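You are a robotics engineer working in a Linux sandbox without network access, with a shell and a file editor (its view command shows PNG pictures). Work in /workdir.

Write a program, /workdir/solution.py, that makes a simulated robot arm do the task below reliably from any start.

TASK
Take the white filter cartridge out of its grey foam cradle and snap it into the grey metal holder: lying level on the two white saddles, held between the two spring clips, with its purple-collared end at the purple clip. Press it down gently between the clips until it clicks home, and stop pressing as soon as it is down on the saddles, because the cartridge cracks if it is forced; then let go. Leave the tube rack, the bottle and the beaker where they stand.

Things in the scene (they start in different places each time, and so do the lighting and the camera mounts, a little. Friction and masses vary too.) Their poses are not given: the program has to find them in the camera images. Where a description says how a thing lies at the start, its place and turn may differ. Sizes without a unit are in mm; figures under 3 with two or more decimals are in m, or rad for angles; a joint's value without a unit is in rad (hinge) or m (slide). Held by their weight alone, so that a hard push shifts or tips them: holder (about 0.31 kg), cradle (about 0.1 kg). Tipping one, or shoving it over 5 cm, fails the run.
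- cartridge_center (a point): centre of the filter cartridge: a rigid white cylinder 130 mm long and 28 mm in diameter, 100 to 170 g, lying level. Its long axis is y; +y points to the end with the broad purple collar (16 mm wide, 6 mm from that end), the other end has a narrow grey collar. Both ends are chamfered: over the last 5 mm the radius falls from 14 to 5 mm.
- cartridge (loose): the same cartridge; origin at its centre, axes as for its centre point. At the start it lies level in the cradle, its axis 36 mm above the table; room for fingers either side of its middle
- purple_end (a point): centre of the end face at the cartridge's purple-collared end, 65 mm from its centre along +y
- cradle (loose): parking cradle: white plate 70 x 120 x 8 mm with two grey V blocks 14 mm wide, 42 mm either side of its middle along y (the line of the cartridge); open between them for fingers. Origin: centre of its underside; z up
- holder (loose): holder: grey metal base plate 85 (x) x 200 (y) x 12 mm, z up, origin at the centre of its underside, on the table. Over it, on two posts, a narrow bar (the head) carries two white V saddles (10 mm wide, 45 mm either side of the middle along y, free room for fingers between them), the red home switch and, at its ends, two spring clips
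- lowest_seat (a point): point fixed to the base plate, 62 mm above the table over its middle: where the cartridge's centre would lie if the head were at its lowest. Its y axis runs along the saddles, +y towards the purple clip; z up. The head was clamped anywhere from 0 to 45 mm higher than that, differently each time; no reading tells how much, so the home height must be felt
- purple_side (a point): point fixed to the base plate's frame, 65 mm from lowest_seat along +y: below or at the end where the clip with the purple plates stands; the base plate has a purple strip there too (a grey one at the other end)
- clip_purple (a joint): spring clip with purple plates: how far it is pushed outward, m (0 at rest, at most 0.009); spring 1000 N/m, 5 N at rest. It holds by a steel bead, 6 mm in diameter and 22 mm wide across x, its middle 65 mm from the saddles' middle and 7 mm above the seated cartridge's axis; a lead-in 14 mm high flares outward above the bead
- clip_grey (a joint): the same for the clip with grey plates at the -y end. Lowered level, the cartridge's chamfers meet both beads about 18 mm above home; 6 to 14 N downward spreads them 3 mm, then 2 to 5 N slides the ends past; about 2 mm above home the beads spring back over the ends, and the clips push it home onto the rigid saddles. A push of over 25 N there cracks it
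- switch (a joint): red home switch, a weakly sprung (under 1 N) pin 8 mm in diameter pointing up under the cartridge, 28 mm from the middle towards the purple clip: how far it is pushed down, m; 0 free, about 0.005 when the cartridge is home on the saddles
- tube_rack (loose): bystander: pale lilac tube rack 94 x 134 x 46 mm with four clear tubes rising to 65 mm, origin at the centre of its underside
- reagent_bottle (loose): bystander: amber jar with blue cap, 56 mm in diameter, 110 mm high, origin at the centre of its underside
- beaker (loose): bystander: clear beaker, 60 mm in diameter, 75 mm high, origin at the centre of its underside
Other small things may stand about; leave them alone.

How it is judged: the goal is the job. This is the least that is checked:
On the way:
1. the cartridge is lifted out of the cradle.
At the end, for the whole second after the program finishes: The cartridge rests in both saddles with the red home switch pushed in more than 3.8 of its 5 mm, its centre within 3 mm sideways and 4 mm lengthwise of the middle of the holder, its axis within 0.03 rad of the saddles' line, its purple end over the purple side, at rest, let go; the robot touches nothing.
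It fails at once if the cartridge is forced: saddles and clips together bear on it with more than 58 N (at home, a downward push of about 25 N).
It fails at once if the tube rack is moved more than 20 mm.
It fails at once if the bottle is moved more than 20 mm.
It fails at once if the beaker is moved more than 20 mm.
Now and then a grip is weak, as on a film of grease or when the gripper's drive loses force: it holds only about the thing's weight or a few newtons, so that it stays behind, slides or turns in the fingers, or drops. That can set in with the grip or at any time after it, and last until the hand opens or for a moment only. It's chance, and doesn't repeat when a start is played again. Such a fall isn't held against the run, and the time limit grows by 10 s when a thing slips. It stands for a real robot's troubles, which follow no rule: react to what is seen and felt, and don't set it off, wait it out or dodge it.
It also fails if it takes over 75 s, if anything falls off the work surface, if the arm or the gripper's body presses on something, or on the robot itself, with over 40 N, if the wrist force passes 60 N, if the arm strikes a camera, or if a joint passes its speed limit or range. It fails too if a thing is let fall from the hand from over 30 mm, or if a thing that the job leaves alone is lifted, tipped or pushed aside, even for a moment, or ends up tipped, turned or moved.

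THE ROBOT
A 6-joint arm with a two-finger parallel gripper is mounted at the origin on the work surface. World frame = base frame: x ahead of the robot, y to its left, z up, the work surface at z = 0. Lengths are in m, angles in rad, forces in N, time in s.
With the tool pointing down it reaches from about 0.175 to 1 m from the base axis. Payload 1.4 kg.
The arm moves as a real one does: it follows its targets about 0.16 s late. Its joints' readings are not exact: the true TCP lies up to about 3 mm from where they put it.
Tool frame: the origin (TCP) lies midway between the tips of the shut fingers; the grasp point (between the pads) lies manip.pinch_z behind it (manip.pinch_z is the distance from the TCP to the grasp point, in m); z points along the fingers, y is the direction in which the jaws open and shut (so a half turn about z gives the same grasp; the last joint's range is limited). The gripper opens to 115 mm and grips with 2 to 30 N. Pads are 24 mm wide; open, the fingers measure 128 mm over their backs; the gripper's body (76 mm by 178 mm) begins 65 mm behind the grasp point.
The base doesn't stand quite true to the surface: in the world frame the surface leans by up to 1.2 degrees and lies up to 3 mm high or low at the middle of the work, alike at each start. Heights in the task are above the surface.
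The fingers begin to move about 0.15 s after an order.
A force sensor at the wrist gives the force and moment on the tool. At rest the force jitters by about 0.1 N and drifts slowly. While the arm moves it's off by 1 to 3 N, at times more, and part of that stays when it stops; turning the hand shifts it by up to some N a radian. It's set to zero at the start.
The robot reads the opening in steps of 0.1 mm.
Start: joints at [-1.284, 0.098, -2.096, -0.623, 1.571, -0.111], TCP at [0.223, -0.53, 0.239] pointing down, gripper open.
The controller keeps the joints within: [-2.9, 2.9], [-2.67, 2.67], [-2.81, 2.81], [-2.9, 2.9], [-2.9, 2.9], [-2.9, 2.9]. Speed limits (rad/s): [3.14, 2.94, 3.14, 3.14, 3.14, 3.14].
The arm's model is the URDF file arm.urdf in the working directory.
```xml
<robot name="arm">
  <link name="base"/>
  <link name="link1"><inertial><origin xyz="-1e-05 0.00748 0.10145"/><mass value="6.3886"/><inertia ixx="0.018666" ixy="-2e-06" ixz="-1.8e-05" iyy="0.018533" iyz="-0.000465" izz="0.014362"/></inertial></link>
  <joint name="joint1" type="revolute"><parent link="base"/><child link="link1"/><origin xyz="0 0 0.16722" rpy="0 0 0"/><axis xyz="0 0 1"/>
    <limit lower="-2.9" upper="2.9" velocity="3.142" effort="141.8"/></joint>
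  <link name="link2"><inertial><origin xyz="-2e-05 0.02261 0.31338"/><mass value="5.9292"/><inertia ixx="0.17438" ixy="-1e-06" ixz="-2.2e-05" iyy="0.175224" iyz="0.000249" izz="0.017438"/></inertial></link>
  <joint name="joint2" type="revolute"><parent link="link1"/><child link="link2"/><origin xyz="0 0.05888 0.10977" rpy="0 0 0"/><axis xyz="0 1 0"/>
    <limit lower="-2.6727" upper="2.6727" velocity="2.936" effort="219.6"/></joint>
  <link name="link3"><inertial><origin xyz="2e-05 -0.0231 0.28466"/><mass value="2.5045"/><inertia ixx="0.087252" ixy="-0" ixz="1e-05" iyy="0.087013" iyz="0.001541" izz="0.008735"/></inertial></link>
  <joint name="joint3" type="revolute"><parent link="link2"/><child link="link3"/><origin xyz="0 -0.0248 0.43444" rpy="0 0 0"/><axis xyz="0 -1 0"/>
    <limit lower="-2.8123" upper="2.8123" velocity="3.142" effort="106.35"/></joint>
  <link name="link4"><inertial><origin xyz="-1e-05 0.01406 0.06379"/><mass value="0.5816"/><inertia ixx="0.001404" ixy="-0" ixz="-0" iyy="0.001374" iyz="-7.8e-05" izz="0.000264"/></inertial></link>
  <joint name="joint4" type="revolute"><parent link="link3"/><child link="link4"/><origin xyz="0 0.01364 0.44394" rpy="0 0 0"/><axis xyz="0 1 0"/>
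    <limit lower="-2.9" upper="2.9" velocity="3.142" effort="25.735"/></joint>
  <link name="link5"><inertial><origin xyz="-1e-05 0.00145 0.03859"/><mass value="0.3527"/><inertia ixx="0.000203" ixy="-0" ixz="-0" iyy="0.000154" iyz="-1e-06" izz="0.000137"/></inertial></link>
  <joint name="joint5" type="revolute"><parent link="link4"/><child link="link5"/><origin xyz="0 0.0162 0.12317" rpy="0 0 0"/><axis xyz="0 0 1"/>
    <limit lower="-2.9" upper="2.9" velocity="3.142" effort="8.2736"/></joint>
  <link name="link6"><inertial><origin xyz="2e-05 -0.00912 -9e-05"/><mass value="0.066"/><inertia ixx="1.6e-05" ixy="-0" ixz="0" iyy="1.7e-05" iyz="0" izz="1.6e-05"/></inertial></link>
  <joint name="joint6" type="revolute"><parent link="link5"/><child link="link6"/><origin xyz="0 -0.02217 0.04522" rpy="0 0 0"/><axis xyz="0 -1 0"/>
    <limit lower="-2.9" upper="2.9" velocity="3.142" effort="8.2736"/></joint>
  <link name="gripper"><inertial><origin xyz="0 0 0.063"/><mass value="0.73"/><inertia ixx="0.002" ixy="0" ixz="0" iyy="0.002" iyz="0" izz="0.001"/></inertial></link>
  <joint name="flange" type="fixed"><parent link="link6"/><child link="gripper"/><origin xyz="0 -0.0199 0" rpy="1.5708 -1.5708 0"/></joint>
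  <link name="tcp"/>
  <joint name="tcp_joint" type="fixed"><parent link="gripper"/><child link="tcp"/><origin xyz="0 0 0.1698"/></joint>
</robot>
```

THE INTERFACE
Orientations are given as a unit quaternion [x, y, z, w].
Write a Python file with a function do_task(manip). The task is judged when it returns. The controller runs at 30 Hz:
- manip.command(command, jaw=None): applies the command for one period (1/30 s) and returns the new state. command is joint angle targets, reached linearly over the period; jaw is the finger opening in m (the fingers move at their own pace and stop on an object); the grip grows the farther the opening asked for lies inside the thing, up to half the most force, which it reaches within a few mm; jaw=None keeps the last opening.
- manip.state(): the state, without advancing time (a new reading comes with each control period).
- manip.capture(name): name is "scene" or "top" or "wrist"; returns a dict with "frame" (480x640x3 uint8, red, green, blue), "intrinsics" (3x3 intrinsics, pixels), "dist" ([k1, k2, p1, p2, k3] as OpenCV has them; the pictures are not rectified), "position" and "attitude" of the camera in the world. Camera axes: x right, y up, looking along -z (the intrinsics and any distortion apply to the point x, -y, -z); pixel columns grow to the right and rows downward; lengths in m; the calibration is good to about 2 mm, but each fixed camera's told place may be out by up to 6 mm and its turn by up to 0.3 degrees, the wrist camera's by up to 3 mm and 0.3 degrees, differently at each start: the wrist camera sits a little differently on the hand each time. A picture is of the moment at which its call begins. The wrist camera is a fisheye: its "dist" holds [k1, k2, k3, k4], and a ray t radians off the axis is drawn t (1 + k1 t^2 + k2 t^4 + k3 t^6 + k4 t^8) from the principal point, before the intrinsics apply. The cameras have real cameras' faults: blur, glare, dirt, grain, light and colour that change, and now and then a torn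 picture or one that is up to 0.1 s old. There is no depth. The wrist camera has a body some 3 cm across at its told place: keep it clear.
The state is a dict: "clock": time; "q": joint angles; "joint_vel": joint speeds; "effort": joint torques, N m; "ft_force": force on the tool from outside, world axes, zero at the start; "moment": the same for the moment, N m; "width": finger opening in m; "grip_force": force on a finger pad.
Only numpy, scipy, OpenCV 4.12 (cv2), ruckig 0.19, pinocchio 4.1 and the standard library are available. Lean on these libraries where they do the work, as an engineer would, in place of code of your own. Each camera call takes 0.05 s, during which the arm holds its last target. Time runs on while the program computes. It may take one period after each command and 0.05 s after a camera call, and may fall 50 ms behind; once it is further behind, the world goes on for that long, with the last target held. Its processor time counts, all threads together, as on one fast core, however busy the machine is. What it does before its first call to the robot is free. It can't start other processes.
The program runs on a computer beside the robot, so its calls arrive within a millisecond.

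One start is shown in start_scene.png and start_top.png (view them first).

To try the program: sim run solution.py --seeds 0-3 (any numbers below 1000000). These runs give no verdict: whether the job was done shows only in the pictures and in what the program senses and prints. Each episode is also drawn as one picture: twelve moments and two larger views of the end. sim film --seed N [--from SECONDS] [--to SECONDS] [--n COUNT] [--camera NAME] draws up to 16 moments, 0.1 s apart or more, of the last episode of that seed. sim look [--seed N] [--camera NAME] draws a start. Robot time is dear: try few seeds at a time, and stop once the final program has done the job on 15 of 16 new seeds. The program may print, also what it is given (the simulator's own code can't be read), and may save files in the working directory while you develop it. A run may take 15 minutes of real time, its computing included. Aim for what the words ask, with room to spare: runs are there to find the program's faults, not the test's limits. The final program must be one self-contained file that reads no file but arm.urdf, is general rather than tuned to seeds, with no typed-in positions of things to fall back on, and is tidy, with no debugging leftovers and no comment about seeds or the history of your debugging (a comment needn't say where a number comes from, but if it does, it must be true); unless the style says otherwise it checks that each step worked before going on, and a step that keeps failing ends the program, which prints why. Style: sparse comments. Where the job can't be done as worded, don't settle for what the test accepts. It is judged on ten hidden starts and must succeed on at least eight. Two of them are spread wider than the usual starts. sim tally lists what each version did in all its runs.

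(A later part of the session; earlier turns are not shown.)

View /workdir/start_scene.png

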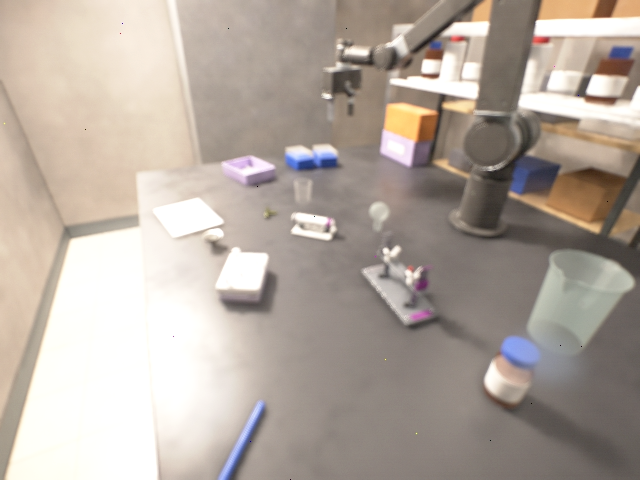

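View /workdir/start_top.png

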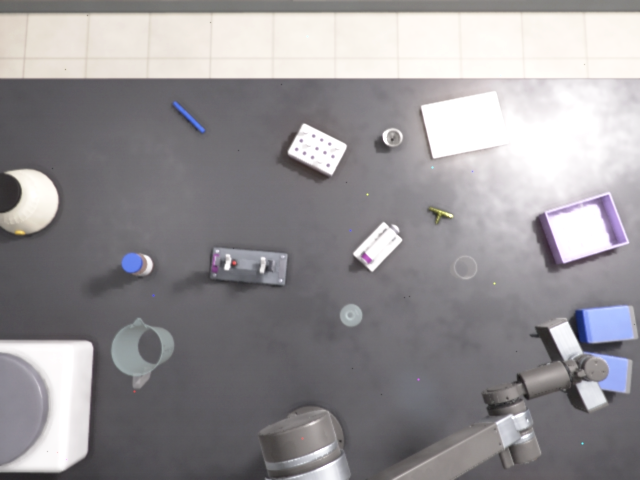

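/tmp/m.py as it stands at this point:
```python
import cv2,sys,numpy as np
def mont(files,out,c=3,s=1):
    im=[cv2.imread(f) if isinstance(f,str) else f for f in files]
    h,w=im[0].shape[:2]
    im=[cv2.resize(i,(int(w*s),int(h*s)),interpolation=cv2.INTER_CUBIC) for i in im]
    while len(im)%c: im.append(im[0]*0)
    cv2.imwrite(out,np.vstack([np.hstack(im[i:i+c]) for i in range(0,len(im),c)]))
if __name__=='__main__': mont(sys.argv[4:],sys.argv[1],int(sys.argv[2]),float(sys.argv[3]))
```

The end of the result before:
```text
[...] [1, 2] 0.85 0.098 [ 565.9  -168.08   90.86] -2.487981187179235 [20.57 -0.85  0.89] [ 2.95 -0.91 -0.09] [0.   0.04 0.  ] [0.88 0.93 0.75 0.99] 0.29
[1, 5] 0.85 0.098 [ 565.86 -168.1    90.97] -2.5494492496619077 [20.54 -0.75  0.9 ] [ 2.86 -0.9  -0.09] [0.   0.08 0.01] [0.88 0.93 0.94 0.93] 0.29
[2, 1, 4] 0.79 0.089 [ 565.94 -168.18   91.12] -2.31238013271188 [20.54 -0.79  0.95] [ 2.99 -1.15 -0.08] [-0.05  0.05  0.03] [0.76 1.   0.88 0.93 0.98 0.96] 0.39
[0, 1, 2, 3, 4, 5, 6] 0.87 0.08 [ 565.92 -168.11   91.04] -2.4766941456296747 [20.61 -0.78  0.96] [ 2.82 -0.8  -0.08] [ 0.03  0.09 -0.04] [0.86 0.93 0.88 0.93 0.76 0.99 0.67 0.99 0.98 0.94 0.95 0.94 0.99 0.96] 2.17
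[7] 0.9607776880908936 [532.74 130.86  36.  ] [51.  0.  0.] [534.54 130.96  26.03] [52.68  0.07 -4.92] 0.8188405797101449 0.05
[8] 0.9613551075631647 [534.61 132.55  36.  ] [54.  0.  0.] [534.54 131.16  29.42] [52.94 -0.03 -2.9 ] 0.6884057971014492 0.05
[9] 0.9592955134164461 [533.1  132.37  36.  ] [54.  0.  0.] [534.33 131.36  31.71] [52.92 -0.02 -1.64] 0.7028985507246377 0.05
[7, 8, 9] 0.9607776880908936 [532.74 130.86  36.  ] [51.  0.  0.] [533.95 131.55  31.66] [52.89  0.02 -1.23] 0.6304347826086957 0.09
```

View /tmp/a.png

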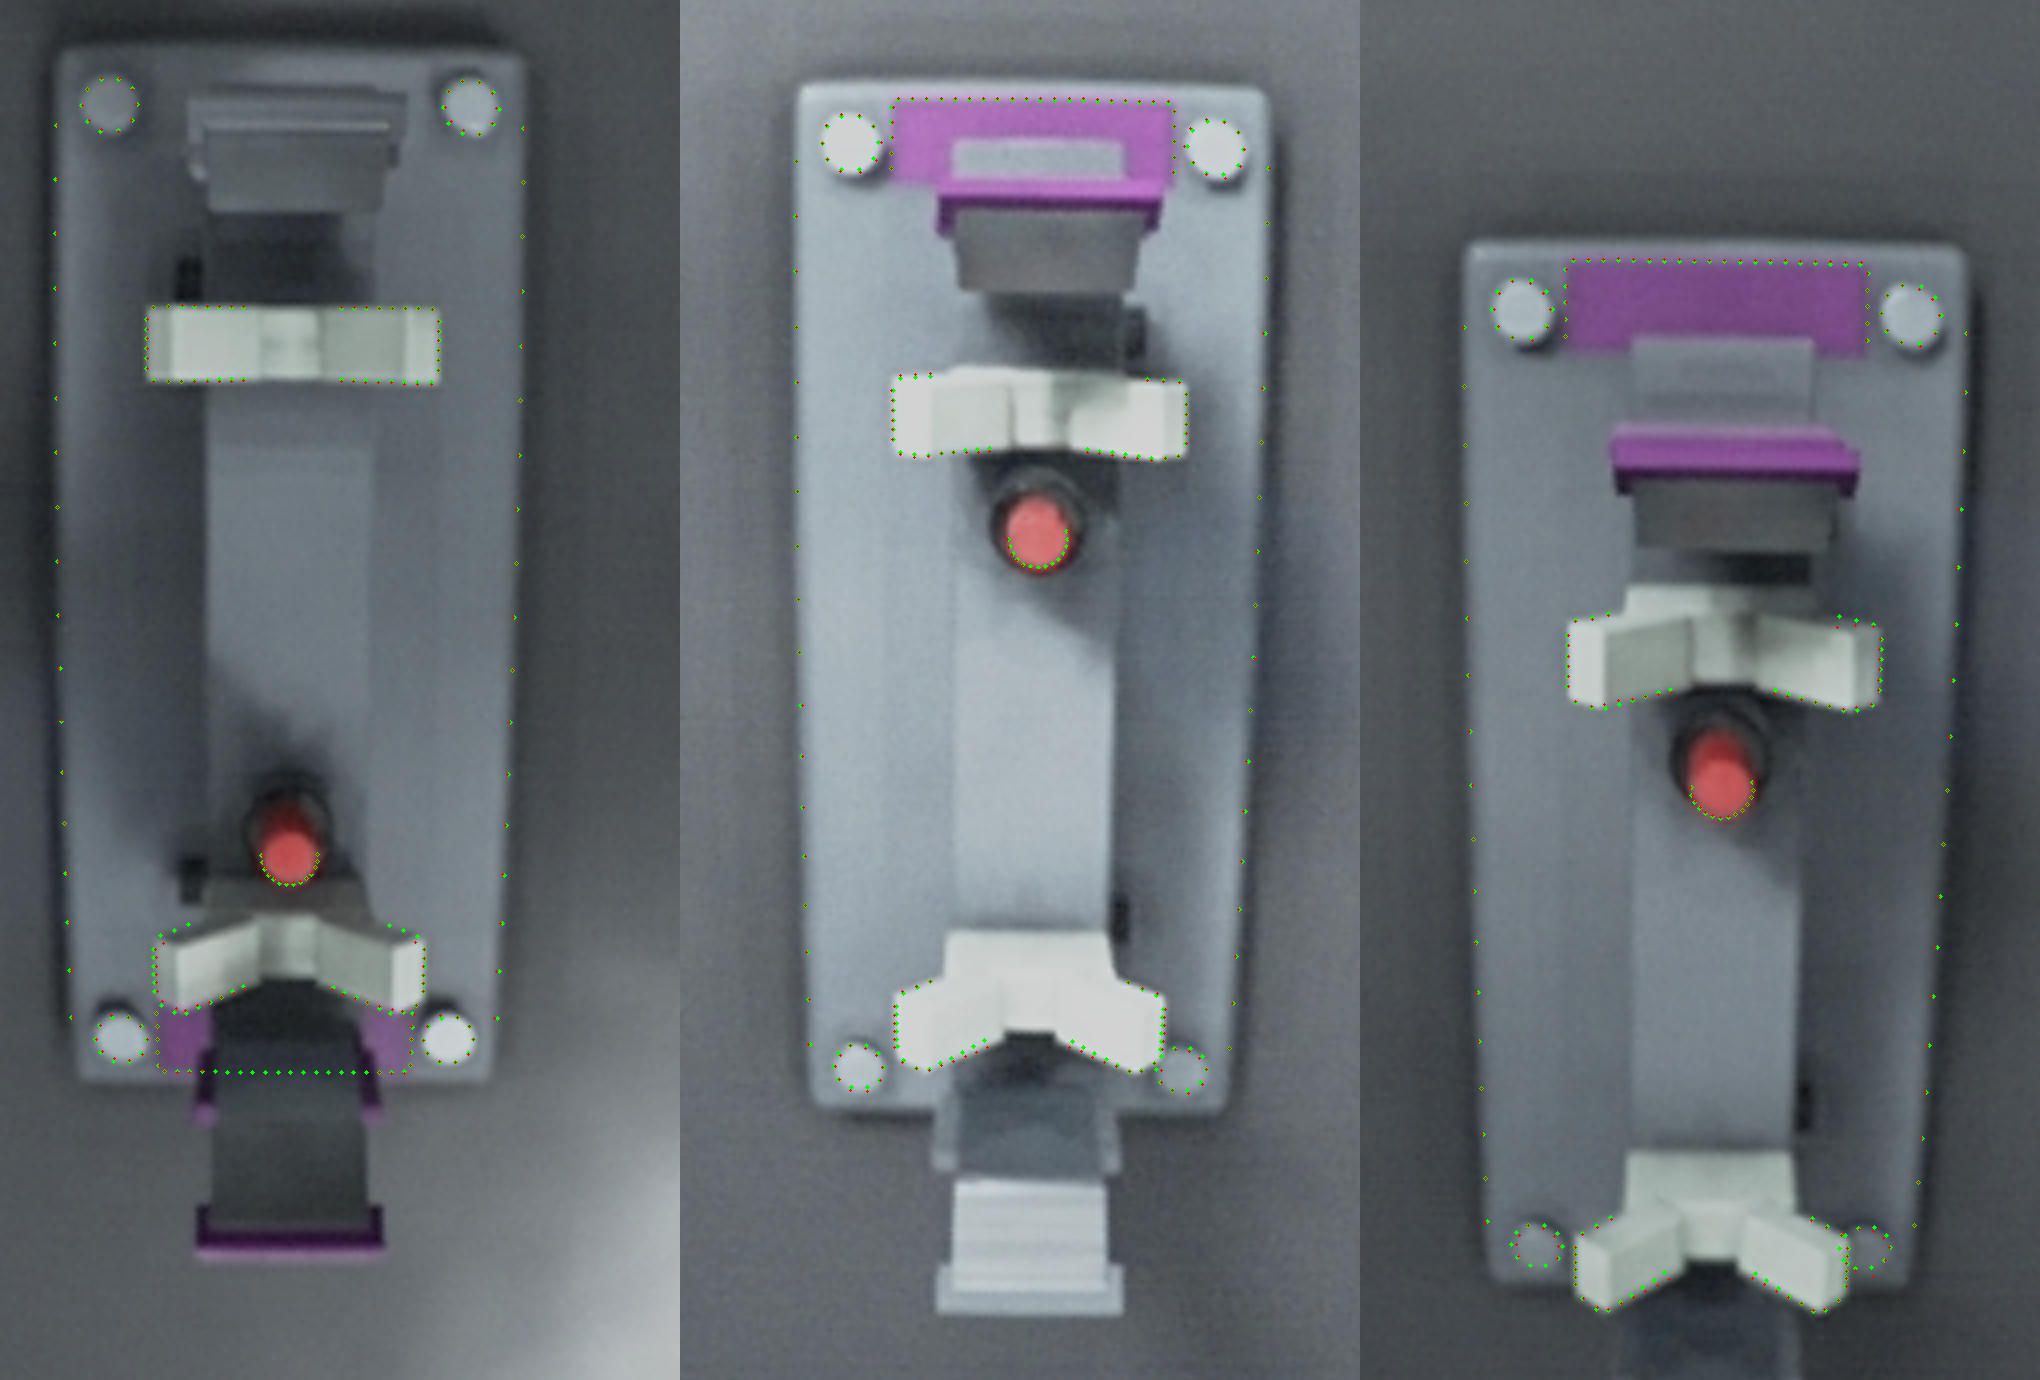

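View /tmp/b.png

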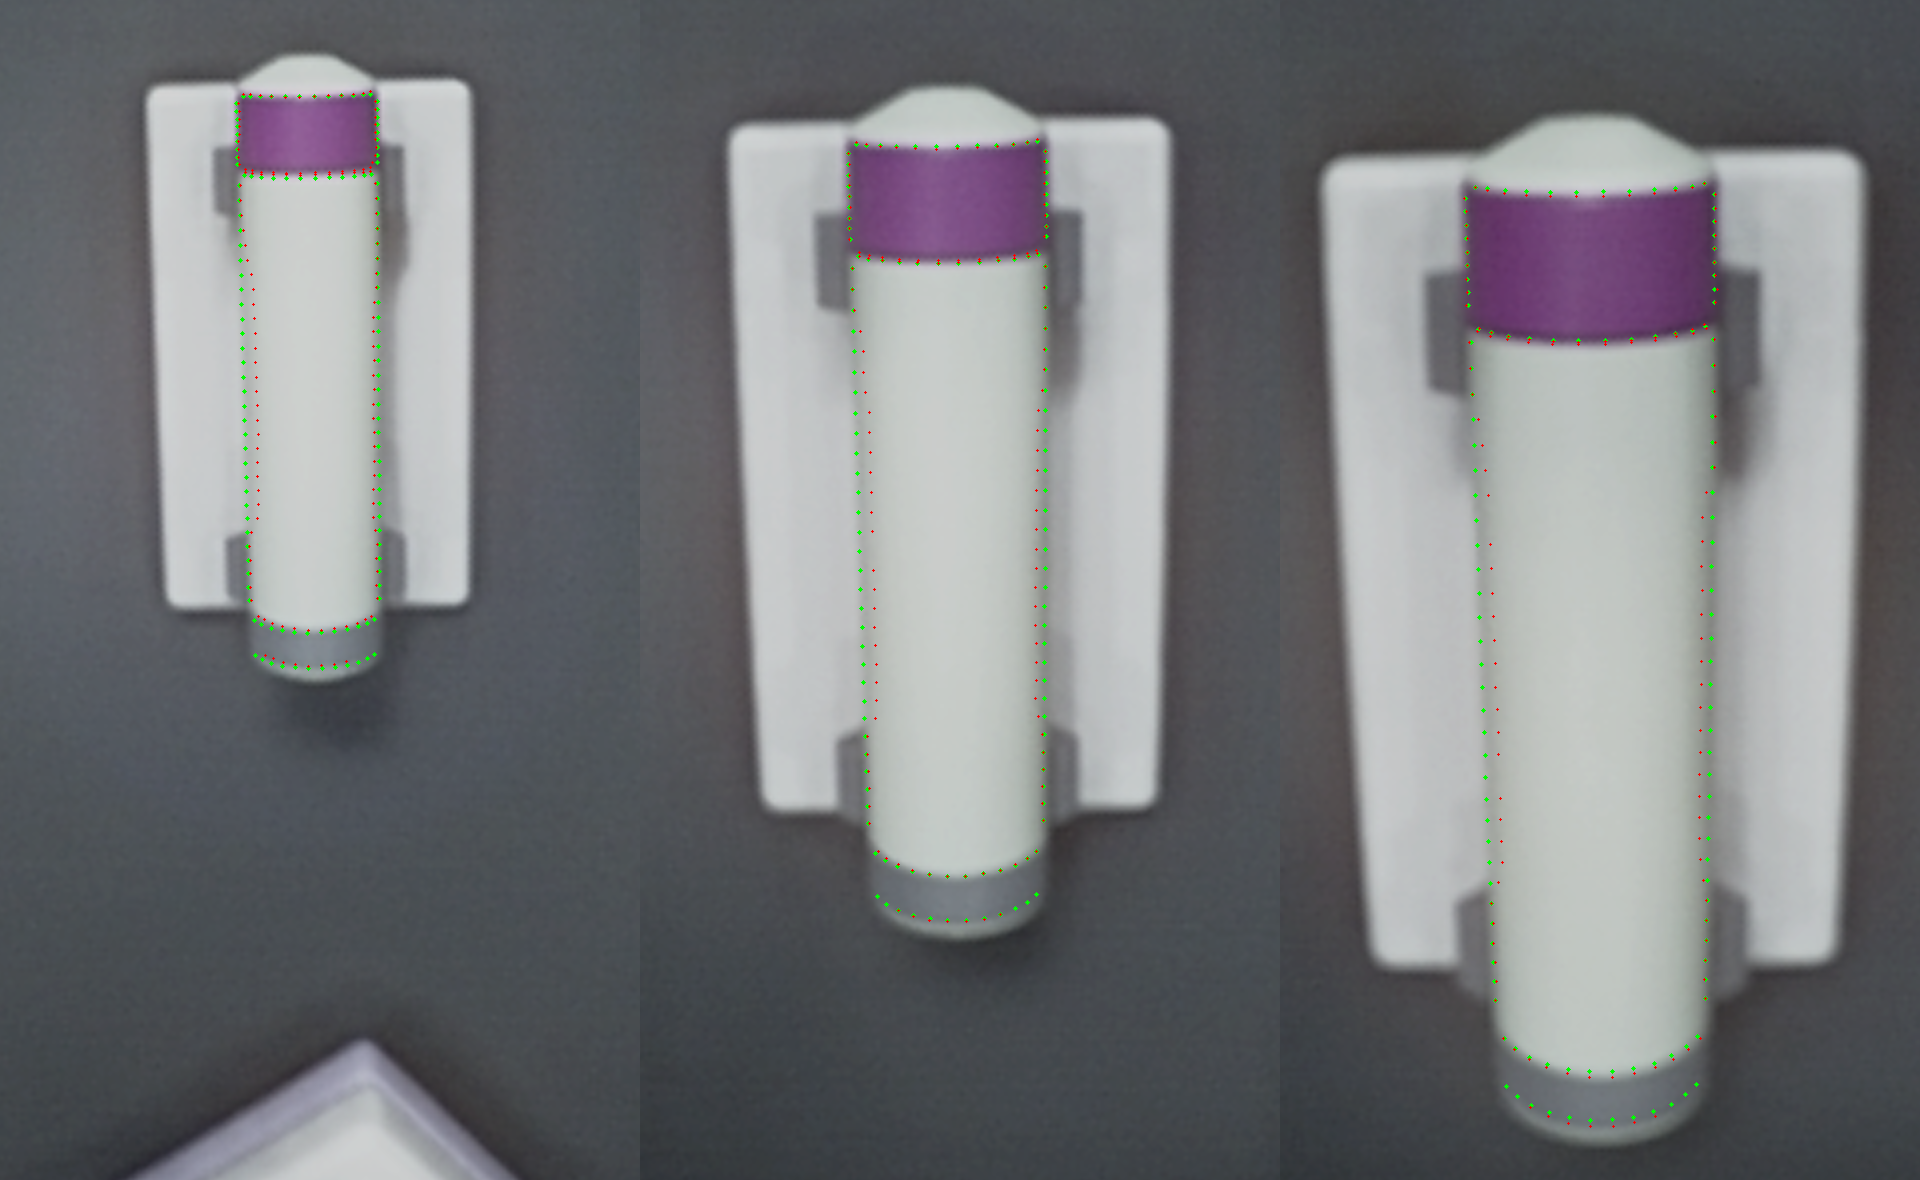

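```bash
cd /workdir; cat > dev/arm.py <<'E'


# ---------------------------------------------------------------- arm

DT = 1 / 30
JOINT_RANGE = np.array([2.9, 2.67, 2.81, 2.9, 2.9, 2.9]) - 0.04


class StepFailed(Exception):
    pass


def timing(length, speed, acceleration):
    """Jerk-limited progress from 0 to 1, one value per control period."""
    goal = ruckig.InputParameter(1)
    goal.current_position, goal.target_position = [0.0], [1.0]
    length = np.maximum(length, 1e-4)
    goal.max_velocity = [np.min(speed / length)]
    goal.max_acceleration = [np.min(acceleration / length)]
    goal.max_jerk = [6 * goal.max_acceleration[0]]
    path = ruckig.Trajectory(1)
    ruckig.Ruckig(1).calculate(goal, path)
    return [path.at_time(min(t, path.duration))[0][0] for t in np.arange(DT, path.duration + DT, DT)]


def blend(a, b, s):
    return pin.SE3(a.rotation @ pin.exp3(s * pin.log3(a.rotation.T @ b.rotation)),
                   a.translation + s * (b.translation - a.translation))


class Arm:
    def __init__(self, manip):
        self.model = pin.buildModelFromUrdf("arm.urdf")
        self.data = self.model.createData()
        self.tcp = self.model.getFrameId("tcp")
        self.manip = manip
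        self.state = manip.state()
        self.q = np.array(self.state["q"])
        self.rest = self.q.copy()
        self.jaw = None

    def fk(self, q):
        pin.framesForwardKinematics(self.model, self.data, q)
        return self.data.oMf[self.tcp].copy()

    def ik(self, hand, q=None):
        """Joints for a hand pose, near q or else in the starting posture; None if out of range."""
        fresh = q is None
        if fresh:
            q = self.rest.copy()
            q[0] = np.arctan2(hand.translation[1], hand.translation[0])
            q[5] = q[0] - np.arctan2(hand.rotation[1, 0], hand.rotation[0, 0])
        for _ in range(40):
            error = pin.log6(self.fk(q).actInv(hand)).vector
            if np.abs(error).max() < 1e-6:
                if fresh:
                    q[5] = (q[5] + np.pi) % (2 * np.pi) - np.pi
                return q if np.all(np.abs(q) < JOINT_RANGE) else None
            change = np.linalg.lstsq(pin.computeFrameJacobian(self.model, self.data, q, self.tcp), error)[0]
            q = q + change / max(1, np.abs(change).max() / 0.3)
        return None

    @property
    def hand(self):
        return self.fk(np.array(self.state["q"]))

    @property
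    def target(self):
        return self.fk(self.q)

    @property
    def force(self):
        return np.array(self.state["ft_force"])

    def step(self, q=None):
        if q is not None:
            self.q = q
        self.state = self.manip.command(self.q, self.jaw)

    def step_to(self, hand):
        q = self.ik(hand, self.q)
        if q is None or np.abs(q - self.q).max() > 2.5 * DT:
            raise StepFailed("the path leaves the arm's range")
        self.step(q)

    def mean_force(self, periods=4):
        readings = []
        for _ in range(periods):
            self.step()
            readings.append(self.force)
        return np.mean(readings, axis=0)

    def settle(self):
        for _ in range(20):
            self.step()
            if np.abs(self.state["q"] - self.q).max() < 0.002 and np.abs(self.state["joint_vel"]).max() < 0.01:
                break

    def travel(self, hand):
        """Joint move, for use well above everything on the table."""
        start, goal = self.q, self.ik(hand)
        if goal is None:
            raise StepFailed("a pose is out of reach")
        for s in timing(np.abs(goal - start), np.array([1.0] * 5 + [1.8]), np.array([2.0] * 5 + [5.0])):
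            self.step(start + s * (goal - start))

    def glide(self, hand, speed=0.2, guard=12.0):
        """Straight move; stops and returns False if the force changes by more than the guard."""
        start, zero = self.target, self.force
        way = start.actInv(hand)
        length = np.array([np.linalg.norm(way.translation), np.linalg.norm(pin.log3(way.rotation))])
        for s in timing(length, np.array([speed, 1.2]), np.array([0.7, 4.0])) + [1.0] * 4:
            self.step_to(blend(start, hand, s))
            if np.linalg.norm(self.force - zero) > guard:
                self.step(self.q + np.clip(self.state["q"] - self.q, -2 * DT, 2 * DT))
                return False
        return True

    def set_jaw(self, opening):
        self.jaw = opening
        widths = []
        while len(widths) < 60 and (len(widths) < 9 or np.ptp(widths[-4:]) > 0.25 * MM):
            self.step()
            widths.append(self.state["width"])

    def look(self):
        self.settle()
        for _ in range(3):
            self.step()
        return View(self.manip.capture("wrist"), self.hand)
E
cat > dev/rec.py <<'E'
import pickle,time,numpy as np
class Rec:
    def __init__(s,m): s.m=m;s.pinch_z=m.pinch_z;s.log=[];s.shots=[]
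    def state(s): return s.m.state()
    def command(s,q,jaw=None):
        st=s.m.command(q,jaw);s.log.append(dict(st,cmd=np.array(q),jaw=jaw));return st
    def capture(s,n):
        c=s.m.capture(n);s.shots.append(dict(c,name=n,s=s.m.state()));return c
    def save(s,tag):
        f='data/%s_%d.pk'%(tag,time.time()*100%1e9);pickle.dump((s.log,s.shots),open(f,'wb'));print('saved',f)
E
cat > dev/x1.py <<'E'


def do_task(m):
    np.set_printoptions(precision=2,suppress=True)
    m=Rec(m)
    try: run(m)
    finally: m.save('x1')
def run(m):
    rpy=lambda T:Rotation.from_matrix(T.rotation).as_euler('ZYX',degrees=True)
    a=Arm(m);top=View(m.capture('top'))
    _,T,h=search(top,holder_probes,(70,100),RED,8*MM,12)[0];C=search(top,cartridge_probes,(36,),PURPLE,20*MM,20)[0][1]
    grip=pin.SE3(np.column_stack([-Y,-X,-Z]),np.array([0,0,-m.pinch_z]))
    B=T*pose((0,0,-h));V=[]
    for turn in (90,0):
        a.travel(B*pose((0,0,.2),(0,0,turn*DEG))*pose((0,.01,0))*grip);V.append(a.look())
    sc,T,h=search(V[1],holder_probes,range(62,108,9),RED,8*MM,3)[0]
    H,mt,sup=fit_holder(V,Holder(T*pose((0,0,-h)),T));print(a.state['clock'],sc,H.seat.translation*1e3,H.base.translation*1e3,rpy(H.base),mt[:3]*1e3,mt[3:]/DEG,sup)
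    up=H.base.rotation[:,2];a.jaw=.06
    a.travel(C*pose((0,0,.14))*grip);v=a.look().remount(mt)
    sc,C,h=search(v,cartridge_probes,(36,),PURPLE,20*MM,3)[0]
    c=C.translation.copy();c-=up*(up@(c-H.base.translation)-.036);print(c*1e3)
    C=upright(c,unit(np.cross(up,C.rotation[:,0])),up)
    C,sup=fit_cartridge([v],C,[.02,.02,.001,.002,.2]);print(sc,C.translation*1e3,rpy(C),sup)
    a.glide(C*pose((0,0,.04))*grip);v2=a.look().remount(mt)
    C,sup=fit_cartridge([v,v2],C,[.02,.02,.002,.002,.2]);print(a.state['clock'],C.translation*1e3,rpy(C),sup)
    a.glide(C*grip,.08);a.look();a.set_jaw(.018);print(a.state['width'],a.state['grip_force'],a.force);a.look()
    def inhand():
        v=a.look().remount(mt);N=a.hand*grip.inverse();c,sup=fit_cartridge([v],N,[.003,.01,.01,.1,.02]);d=N.actInv(c);print('inhand',a.state['clock'],d.translation*1e3,rpy(d),sup,a.force)
    inhand()
    a.glide(C*pose((0,0,.03))*grip);inhand()
    a.glide(C*pose((0,0,H.seat.translation[2]+.06-C.translation[2]))*grip)
    a.glide(H.seat*pose((0,0,.06))*grip,.25);inhand()
    a.glide(H.seat*pose((0,0,.03))*grip,.08);inhand()
    f0=a.mean_force();z=.03
    for i in range(600):
        f=(a.force-f0)@H.seat.rotation;zm=H.seat.actInv(a.hand*grip.inverse()).translation[2]
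        if i%3==0 or zm<.002:print('%.2f %.2f'%(z*1e3,zm*1e3),f,a.state['grip_force'])
        if f[2]>17 or (zm<.006 and f[2]>9) or z<-.005:break
        z-=DT*(.006 if z>.005 else .002);a.step_to(H.seat*pose((0,0,z))*grip)
    for i in range(8):
        a.step_to(H.seat*pose((0,0,zm))*grip);print((a.force-f0)@H.seat.rotation)
    inhand();a.set_jaw(.05);inhand()
    a.glide(H.seat*pose((0,0,.06))*grip);v=a.look().remount(mt)
    c,sup=fit_cartridge([v],H.seat,[.003,.01,.01,.1,.02]);d=H.seat.actInv(c);print(d.translation*1e3,rpy(d),sup)
E
cat dev/vision.py dev/arm.py dev/rec.py dev/x1.py > dev/t1.py; time sim run dev/t1.py --seeds 1
```

```text
seed 1: ran (26.92 s, 0.12 s of it while the program computed)
  peaks (forces smoothed over 0.04 s; joint_speed as a share of its limit): {'wrist_N': 9.04, 'joint_speed': 0.57}
  printed:
    3.9167 0.8685306481566377 [ 565.74 -167.95   90.88] [ 566.46 -166.03   -2.26] [20.55 -0.83  0.95] [ 2.98 -0.7  -0.08] [0.01 0.06 0.01] [0.7  1.   0.86 0.93]
    [533.34 132.15  39.66]
    0.9275418476257552 [532.3  132.26  37.19] [52.6  -1.21  0.34] 0.6231884057971014
    6.8167 [531.56 133.18  34.18] [52.87 -1.21  0.31] 0.5797101449275363
    0.027610000000000003 14.99972753226757 [0.62 0.49 0.68]
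    inhand 8.8667 [-0.14  0.05  0.94] [ 0.22  0.   -0.1 ] 0.5507246376811594 [0.43 0.41 0.69]
    inhand 9.85 [-0.2   1.35 -1.87] [ 0.12 -0.    2.33] 0.4855072463768116 [-0.04  0.57 -1.1 ]
    inhand 12.9333 [-0.13 -0.59  2.29] [ 0.27  0.   -1.51] 0.6014492753623188 [-0.06  0.43 -1.38]
    inhand 13.95 [-0.13 -0.55  2.15] [ 0.26  0.   -1.51] 0.5652173913043478 [ 0.09  0.48 -1.63]
    30.00 30.00 [-0.04  0.03 -0.09] 14.998407438397408
    29.40 30.05 [ 0.17 -0.1   0.07] 15.000095441937447
    28.80 30.20 [-0.19 -0.38  0.11] 14.999788776040077
    28.20 30.30 [-0.2  -0.08 -0.17] 14.99894455075264
    27.60 29.60 [-0.23 -0.04 -0.02] 15.00018797814846
    27.00 28.43 [ 0.09 -0.27  0.02] 14.999861642718315
    26.40 27.46 [-0.08 -0.06  0.31] 14.999637231230736
    25.80 26.77 [ 0.1  -0.2   0.27] 14.999851137399673
    25.20 26.18 [-0.29  0.15  0.36] 14.999296590685844
    24.60 25.56 [-0.2  -0.47  0.36] 14.999985471367836
    24.00 24.94 [-0.34 -0.56  0.56] 14.999660924077034
    23.40 24.33 [-0.36 -0.27  0.24] 14.999422430992126
    22.80 23.73 [-0.25 -0.48 -0.15] 14.999428018927574
    22.20 23.12 [-0.07 -0.56  0.52] 14.9974275380373
    21.60 22.53 [-0.09 -0.42 -0.  ] 14.999052956700325
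    21.00 21.93 [-0.39 -0.61 -0.2 ] 14.99934308230877
    20.40 21.33 [-0.14 -0.18 -0.12] 14.999564364552498
    19.80 20.72 [-0.35 -0.26 -0.02] 14.999171420931816
    19.20 20.13 [-0.53 -0.07  0.16] 14.999618232250214
    18.60 19.52 [-1.04 -0.25  0.15] 15.00002570450306
    18.00 18.93 [-0.71 -0.36  0.17] 15.000121593475342
    17.40 18.32 [-0.52 -0.29  0.36] 14.999600350856781
    16.80 17.73 [-0.24 -0.19  0.45] 15.000054314732552
    16.20 17.13 [-0.34  0.1   0.87] 15.000200495123863
    15.60 16.56 [-0.29  1.03  1.02] 14.999851360917091
    15.00 15.98 [-0.18  1.01  1.13] 14.99872237443924
    14.40 15.38 [-0.33  0.91  1.5 ] 14.9993334710598
    13.80 14.89 [-0.69  1.12  2.43] 14.999605268239975
    13.20 14.59 [-0.79  1.34  4.62] 14.998412802815437
    12.60 14.32 [-0.89  0.86  6.66] 14.999818056821823
    12.00 13.93 [-0.88  0.76  7.64] 14.999579787254333
    11.40 13.52 [-0.63  0.61  8.4 ] 14.999928027391434
    10.80 13.08 [-0.74  0.64  8.31] 14.998384192585945
    10.20 12.60 [-0.44  0.65  9.01] 15.000026151537895
    9.60 12.11 [-0.16  0.52  9.11] 14.999853372573853
    9.00 11.56 [-0.21  0.65  8.81] 15.0007264316082
    8.40 10.80 [-0.07  0.42  7.95] 15.000256597995758
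    7.80 10.06 [0.39 0.5  6.11] 15.001722425222397
    7.20 9.24 [0.79 0.35 5.83] 15.001834854483604
    6.60 8.35 [ 0.98 -0.25  5.85] 15.00349648296833
    6.00 7.47 [ 0.89 -0.7   6.03] 15.002912878990173
    5.40 6.67 [ 0.57 -1.24  6.22] 15.0022691488266
    4.80 5.62 [ 0.61 -1.26  0.05] 14.995399117469788
    4.60 4.41 [ 0.5  -0.65  2.88] 15.000861883163452
    4.40 4.05 [ 0.53 -0.28  3.74] 14.998277127742767
    4.20 3.96 [ 0.57 -0.17  3.  ] 14.998405873775482
    4.00 3.88 [ 0.19 -0.56  3.  ] 14.998657777905464
    3.80 3.79 [-0.27  0.21  3.6 ] 14.998498409986496
    3.60 3.72 [-0.63  0.11  4.82] 14.999034404754639
    3.40 3.62 [-0.95  0.2   5.4 ] 14.99923400580883
    3.20 3.51 [-0.93  0.54  5.78] 14.99914638698101
    3.00 3.41 [-1.1   0.45  6.16] 14.998963549733162
    2.80 3.30 [-1.22  0.57  6.9 ] 14.999890476465225
    2.60 3.20 [-1.1   0.54  7.21] 15.000256597995758
    2.40 3.13 [-1.01  0.28  7.52] 15.000840425491333
    2.20 3.04 [-1.24  0.44  7.7 ] 15.00024251639843
    2.00 2.95 [-1.34  0.42  8.17] 15.000432953238487
    1.80 2.84 [-1.23  0.34  8.24] 15.000169202685356
    1.60 2.73 [-1.3   0.21  8.65] 15.000681951642036
    1.40 2.59 [-1.22  0.06  8.66] 14.999902546405792
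    1.20 2.15 [-0.89  1.35  5.14] 14.99903105199337
    1.07 1.98 [-0.31  0.44  8.28] 14.997172951698303
    1.00 1.92 [-0.01  0.35  7.19] 15.001360774040222
    0.93 1.86 [0.05 0.17 7.1 ] 14.99791570007801
    0.87 1.79 [-0.11  0.05  6.63] 14.998686835169792
    0.80 1.71 [0.07 0.01 6.5 ] 15.000177025794983
    0.73 1.62 [ 0.15 -0.14  6.45] 15.000148192048073
    0.67 1.53 [ 0.02 -0.21  6.25] 14.998368993401527
    0.60 1.45 [ 0.28 -0.09  6.03] 14.99991126358509
    0.53 1.36 [ 0.27 -0.39  6.19] 14.999345764517784
    0.47 1.28 [ 0.33 -0.32  6.34] 14.998043328523636
    0.40 1.21 [ 0.19 -0.42  6.62] 14.997983425855637
    0.33 1.15 [ 0.15 -0.57  6.76] 14.998295903205872
    0.27 1.09 [-0.04 -0.25  6.92] 14.998881071805954
    0.20 1.03 [ 0.07 -0.64  7.05] 14.998905658721924
    0.13 0.98 [ 0.07 -0.66  6.79] 14.999449476599693
    0.07 0.92 [ 0.07 -0.57  7.22] 15.000003576278687
    0.00 0.86 [-0.17 -0.7   7.35] 14.999222159385681
    -0.07 0.79 [-0.17 -0.75  7.31] 14.999465122818947
    -0.13 0.73 [-0.25 -0.89  7.11] 15.000279396772385
    -0.20 0.66 [-0.42 -0.99  7.29] 15.000927150249481
    -0.27 0.60 [-0.35 -0.98  7.06] 14.998858720064163
    -0.33 0.54 [-0.42 -1.1   6.99] 14.999817833304405
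    -0.40 0.47 [-0.32 -0.93  7.05] 14.999499768018723
    -0.47 0.41 [-0.21 -0.77  7.16] 14.998827651143074
    -0.53 0.34 [-0.42 -0.77  7.28] 15.000733807682991
    -0.60 0.29 [-0.52 -0.72  7.12] 15.00049889087677
    -0.67 0.22 [-0.5  -0.74  7.41] 14.999853372573853
    -0.73 0.17 [-0.5  -1.    7.26] 15.00082366168499
    -0.80 0.11 [-0.48 -0.86  7.35] 15.0003632158041
    -0.87 0.05 [-0.46 -0.9   7.41] 15.000062808394432
    -0.93 -0.01 [-0.3 -0.9  7.3] 14.999655336141586
    -1.00 -0.07 [-0.49 -0.81  7.36] 15.00088982284069
    -1.07 -0.12 [-0.3  -1.07  7.38] 15.000251680612564
    -1.13 -0.18 [-0.58 -0.81  7.52] 15.000918209552765
    -1.20 -0.24 [-0.52 -0.78  7.66] 15.000213235616684
    -1.27 -0.29 [-0.41 -0.91  7.65] 15.000736936926842
    -1.33 -0.35 [-0.53 -0.81  7.59] 15.00039093196392
    -1.40 -0.41 [-0.8  -0.81  7.91] 15.000232011079788
    -1.47 -0.46 [-0.77 -0.89  7.72] 14.999543130397797
    -1.53 -0.53 [-0.88 -0.82  7.92] 15.00076711177826
    -1.60 -0.58 [-0.91 -0.8   8.08] 14.999844431877136
    -1.67 -0.64 [-0.82 -1.01  7.84] 15.00009410083294
    -1.73 -0.70 [-0.82 -0.96  7.85] 15.000927820801735
    -1.80 -0.75 [-0.64 -1.05  8.35] 15.000415742397308
    -1.87 -0.82 [-0.89 -0.91  8.15] 15.000315606594086
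    -1.93 -0.87 [-0.84 -1.    8.22] 15.000853389501572
    -2.00 -0.93 [-0.85 -1.06  8.39] 15.00094324350357
    -2.07 -0.99 [-0.73 -0.91  8.18] 14.999727979302406
    -2.13 -1.05 [-0.68 -0.89  8.33] 15.000072196125984
    -2.20 -1.11 [-0.7  -0.86  8.51] 15.00013254582882
    -2.27 -1.17 [-0.88 -1.11  8.27] 14.999550729990005
    -2.33 -1.23 [-0.68 -0.79  8.44] 14.999774023890495
    -2.40 -1.28 [-0.85 -0.86  8.01] 15.000797286629677
    -2.47 -1.35 [-0.88 -0.89  8.03] 15.000477656722069
    -2.53 -1.41 [-0.94 -1.06  8.32] 15.000258833169937
    -2.60 -1.47 [-0.77 -0.81  7.85] 14.999579787254333
    -2.67 -1.54 [-0.49 -1.08  8.11] 15.001230686903
    -2.73 -1.60 [-0.71 -1.03  8.13] 15.000086054205894
    -2.80 -1.67 [-0.45 -1.09  7.52] 15.00095620751381
    -2.87 -1.76 [-0.32 -1.32  7.42] 14.999876841902733
    -2.93 -1.89 [-0.05 -1.65  6.33] 14.998993277549744
    -3.00 -2.18 [ 0.58 -0.91  0.32] 14.996370747685432
    -3.07 -2.46 [ 1.07 -1.9   1.96] 15.001782104372978
    -3.13 -2.72 [ 0.93 -1.67  4.16] 15.001351162791252
    -3.20 -2.85 [ 1.26 -1.12  5.15] 14.999523013830185
    -3.27 -2.87 [ 0.53 -0.68  5.96] 14.998581781983376
    -3.33 -2.87 [-0.07 -0.55  5.91] 15.000725537538528
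    -3.40 -2.88 [-0.08 -0.9   5.93] 15.002473667263985
    -3.47 -2.88 [-0.21 -0.66  6.3 ] 14.999691769480705
    -3.53 -2.89 [-0.25 -0.65  6.55] 15.001554116606712
    -3.60 -2.90 [-0.38 -0.45  7.13] 14.998510703444481
    -3.67 -2.91 [-0.53 -0.4   7.44] 14.99928317964077
    -3.73 -2.93 [-0.93  0.07  8.46] 14.999832808971405
    -3.80 -2.94 [-1.41  0.13  8.99] 15.000120922923088
    -3.87 -2.95 [-1.58  0.43  9.47] 15.0002521276474
    [-2.14  0.7  10.15]
    [-2.3   0.92 10.46]
    [-2.09  1.01 10.6 ]
    [-2.16  1.11 10.45]
    [-2.1   0.92 10.45]
    [-2.08  0.97 10.47]
    [-2.01  1.03 10.54]
    [-1.98  0.97 10.41]
    inhand 23.7 [-0.14 -0.44  2.27] [ 0.16  0.   -1.27] 0.6159420289855072 [-2.26  0.63  8.98]
    inhand 24.4167 [ 0.87 -1.15  2.81] [ 0.25  0.   -0.62] 0.6521739130434783 [0.02 0.29 0.01]
    [ 0.29 -0.98 -0.83] [ 0.11  0.   -2.  ] 0.8333333333333334
    saved data/x1_921706247.pk
seed 1 drawn, picture: /workdir/pics/film_3_1.png
1 run

real	1m22.422s
user	0m0.052s
sys	0m0.035s
```

View /workdir/pics/film_3_1.png

```bash
cd /workdir; python3 -c "
import pickle,cv2,sys,glob;sys.path.insert(0,'/tmp');from m import *
l,o=pickle.load(open(glob.glob('data/x1*')[0],'rb'));im=[c['frame'][...,::-1][60:480,190:450].copy() for c in o];print(len(im))
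mont(im[4:],'/tmp/a.png',5,1.55)"; python3 -c "import matplotlib"
```

View /tmp/a.png

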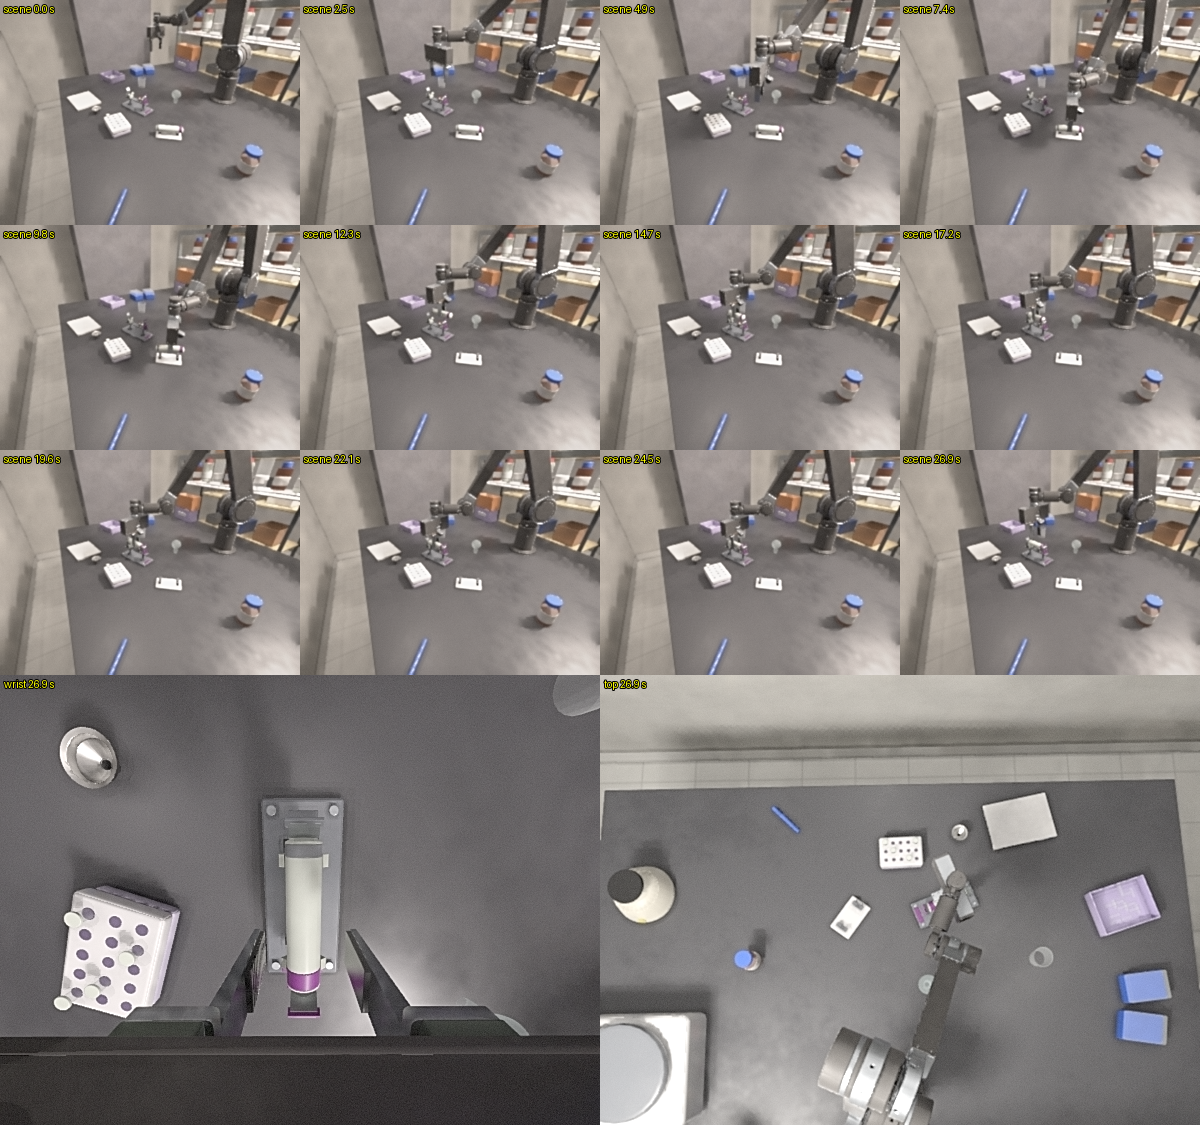

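```text
14
Traceback (most recent call last):
  File "<string>", line 1, in <module>
    import matplotlib
ModuleNotFoundError: No module named 'matplotlib'
```

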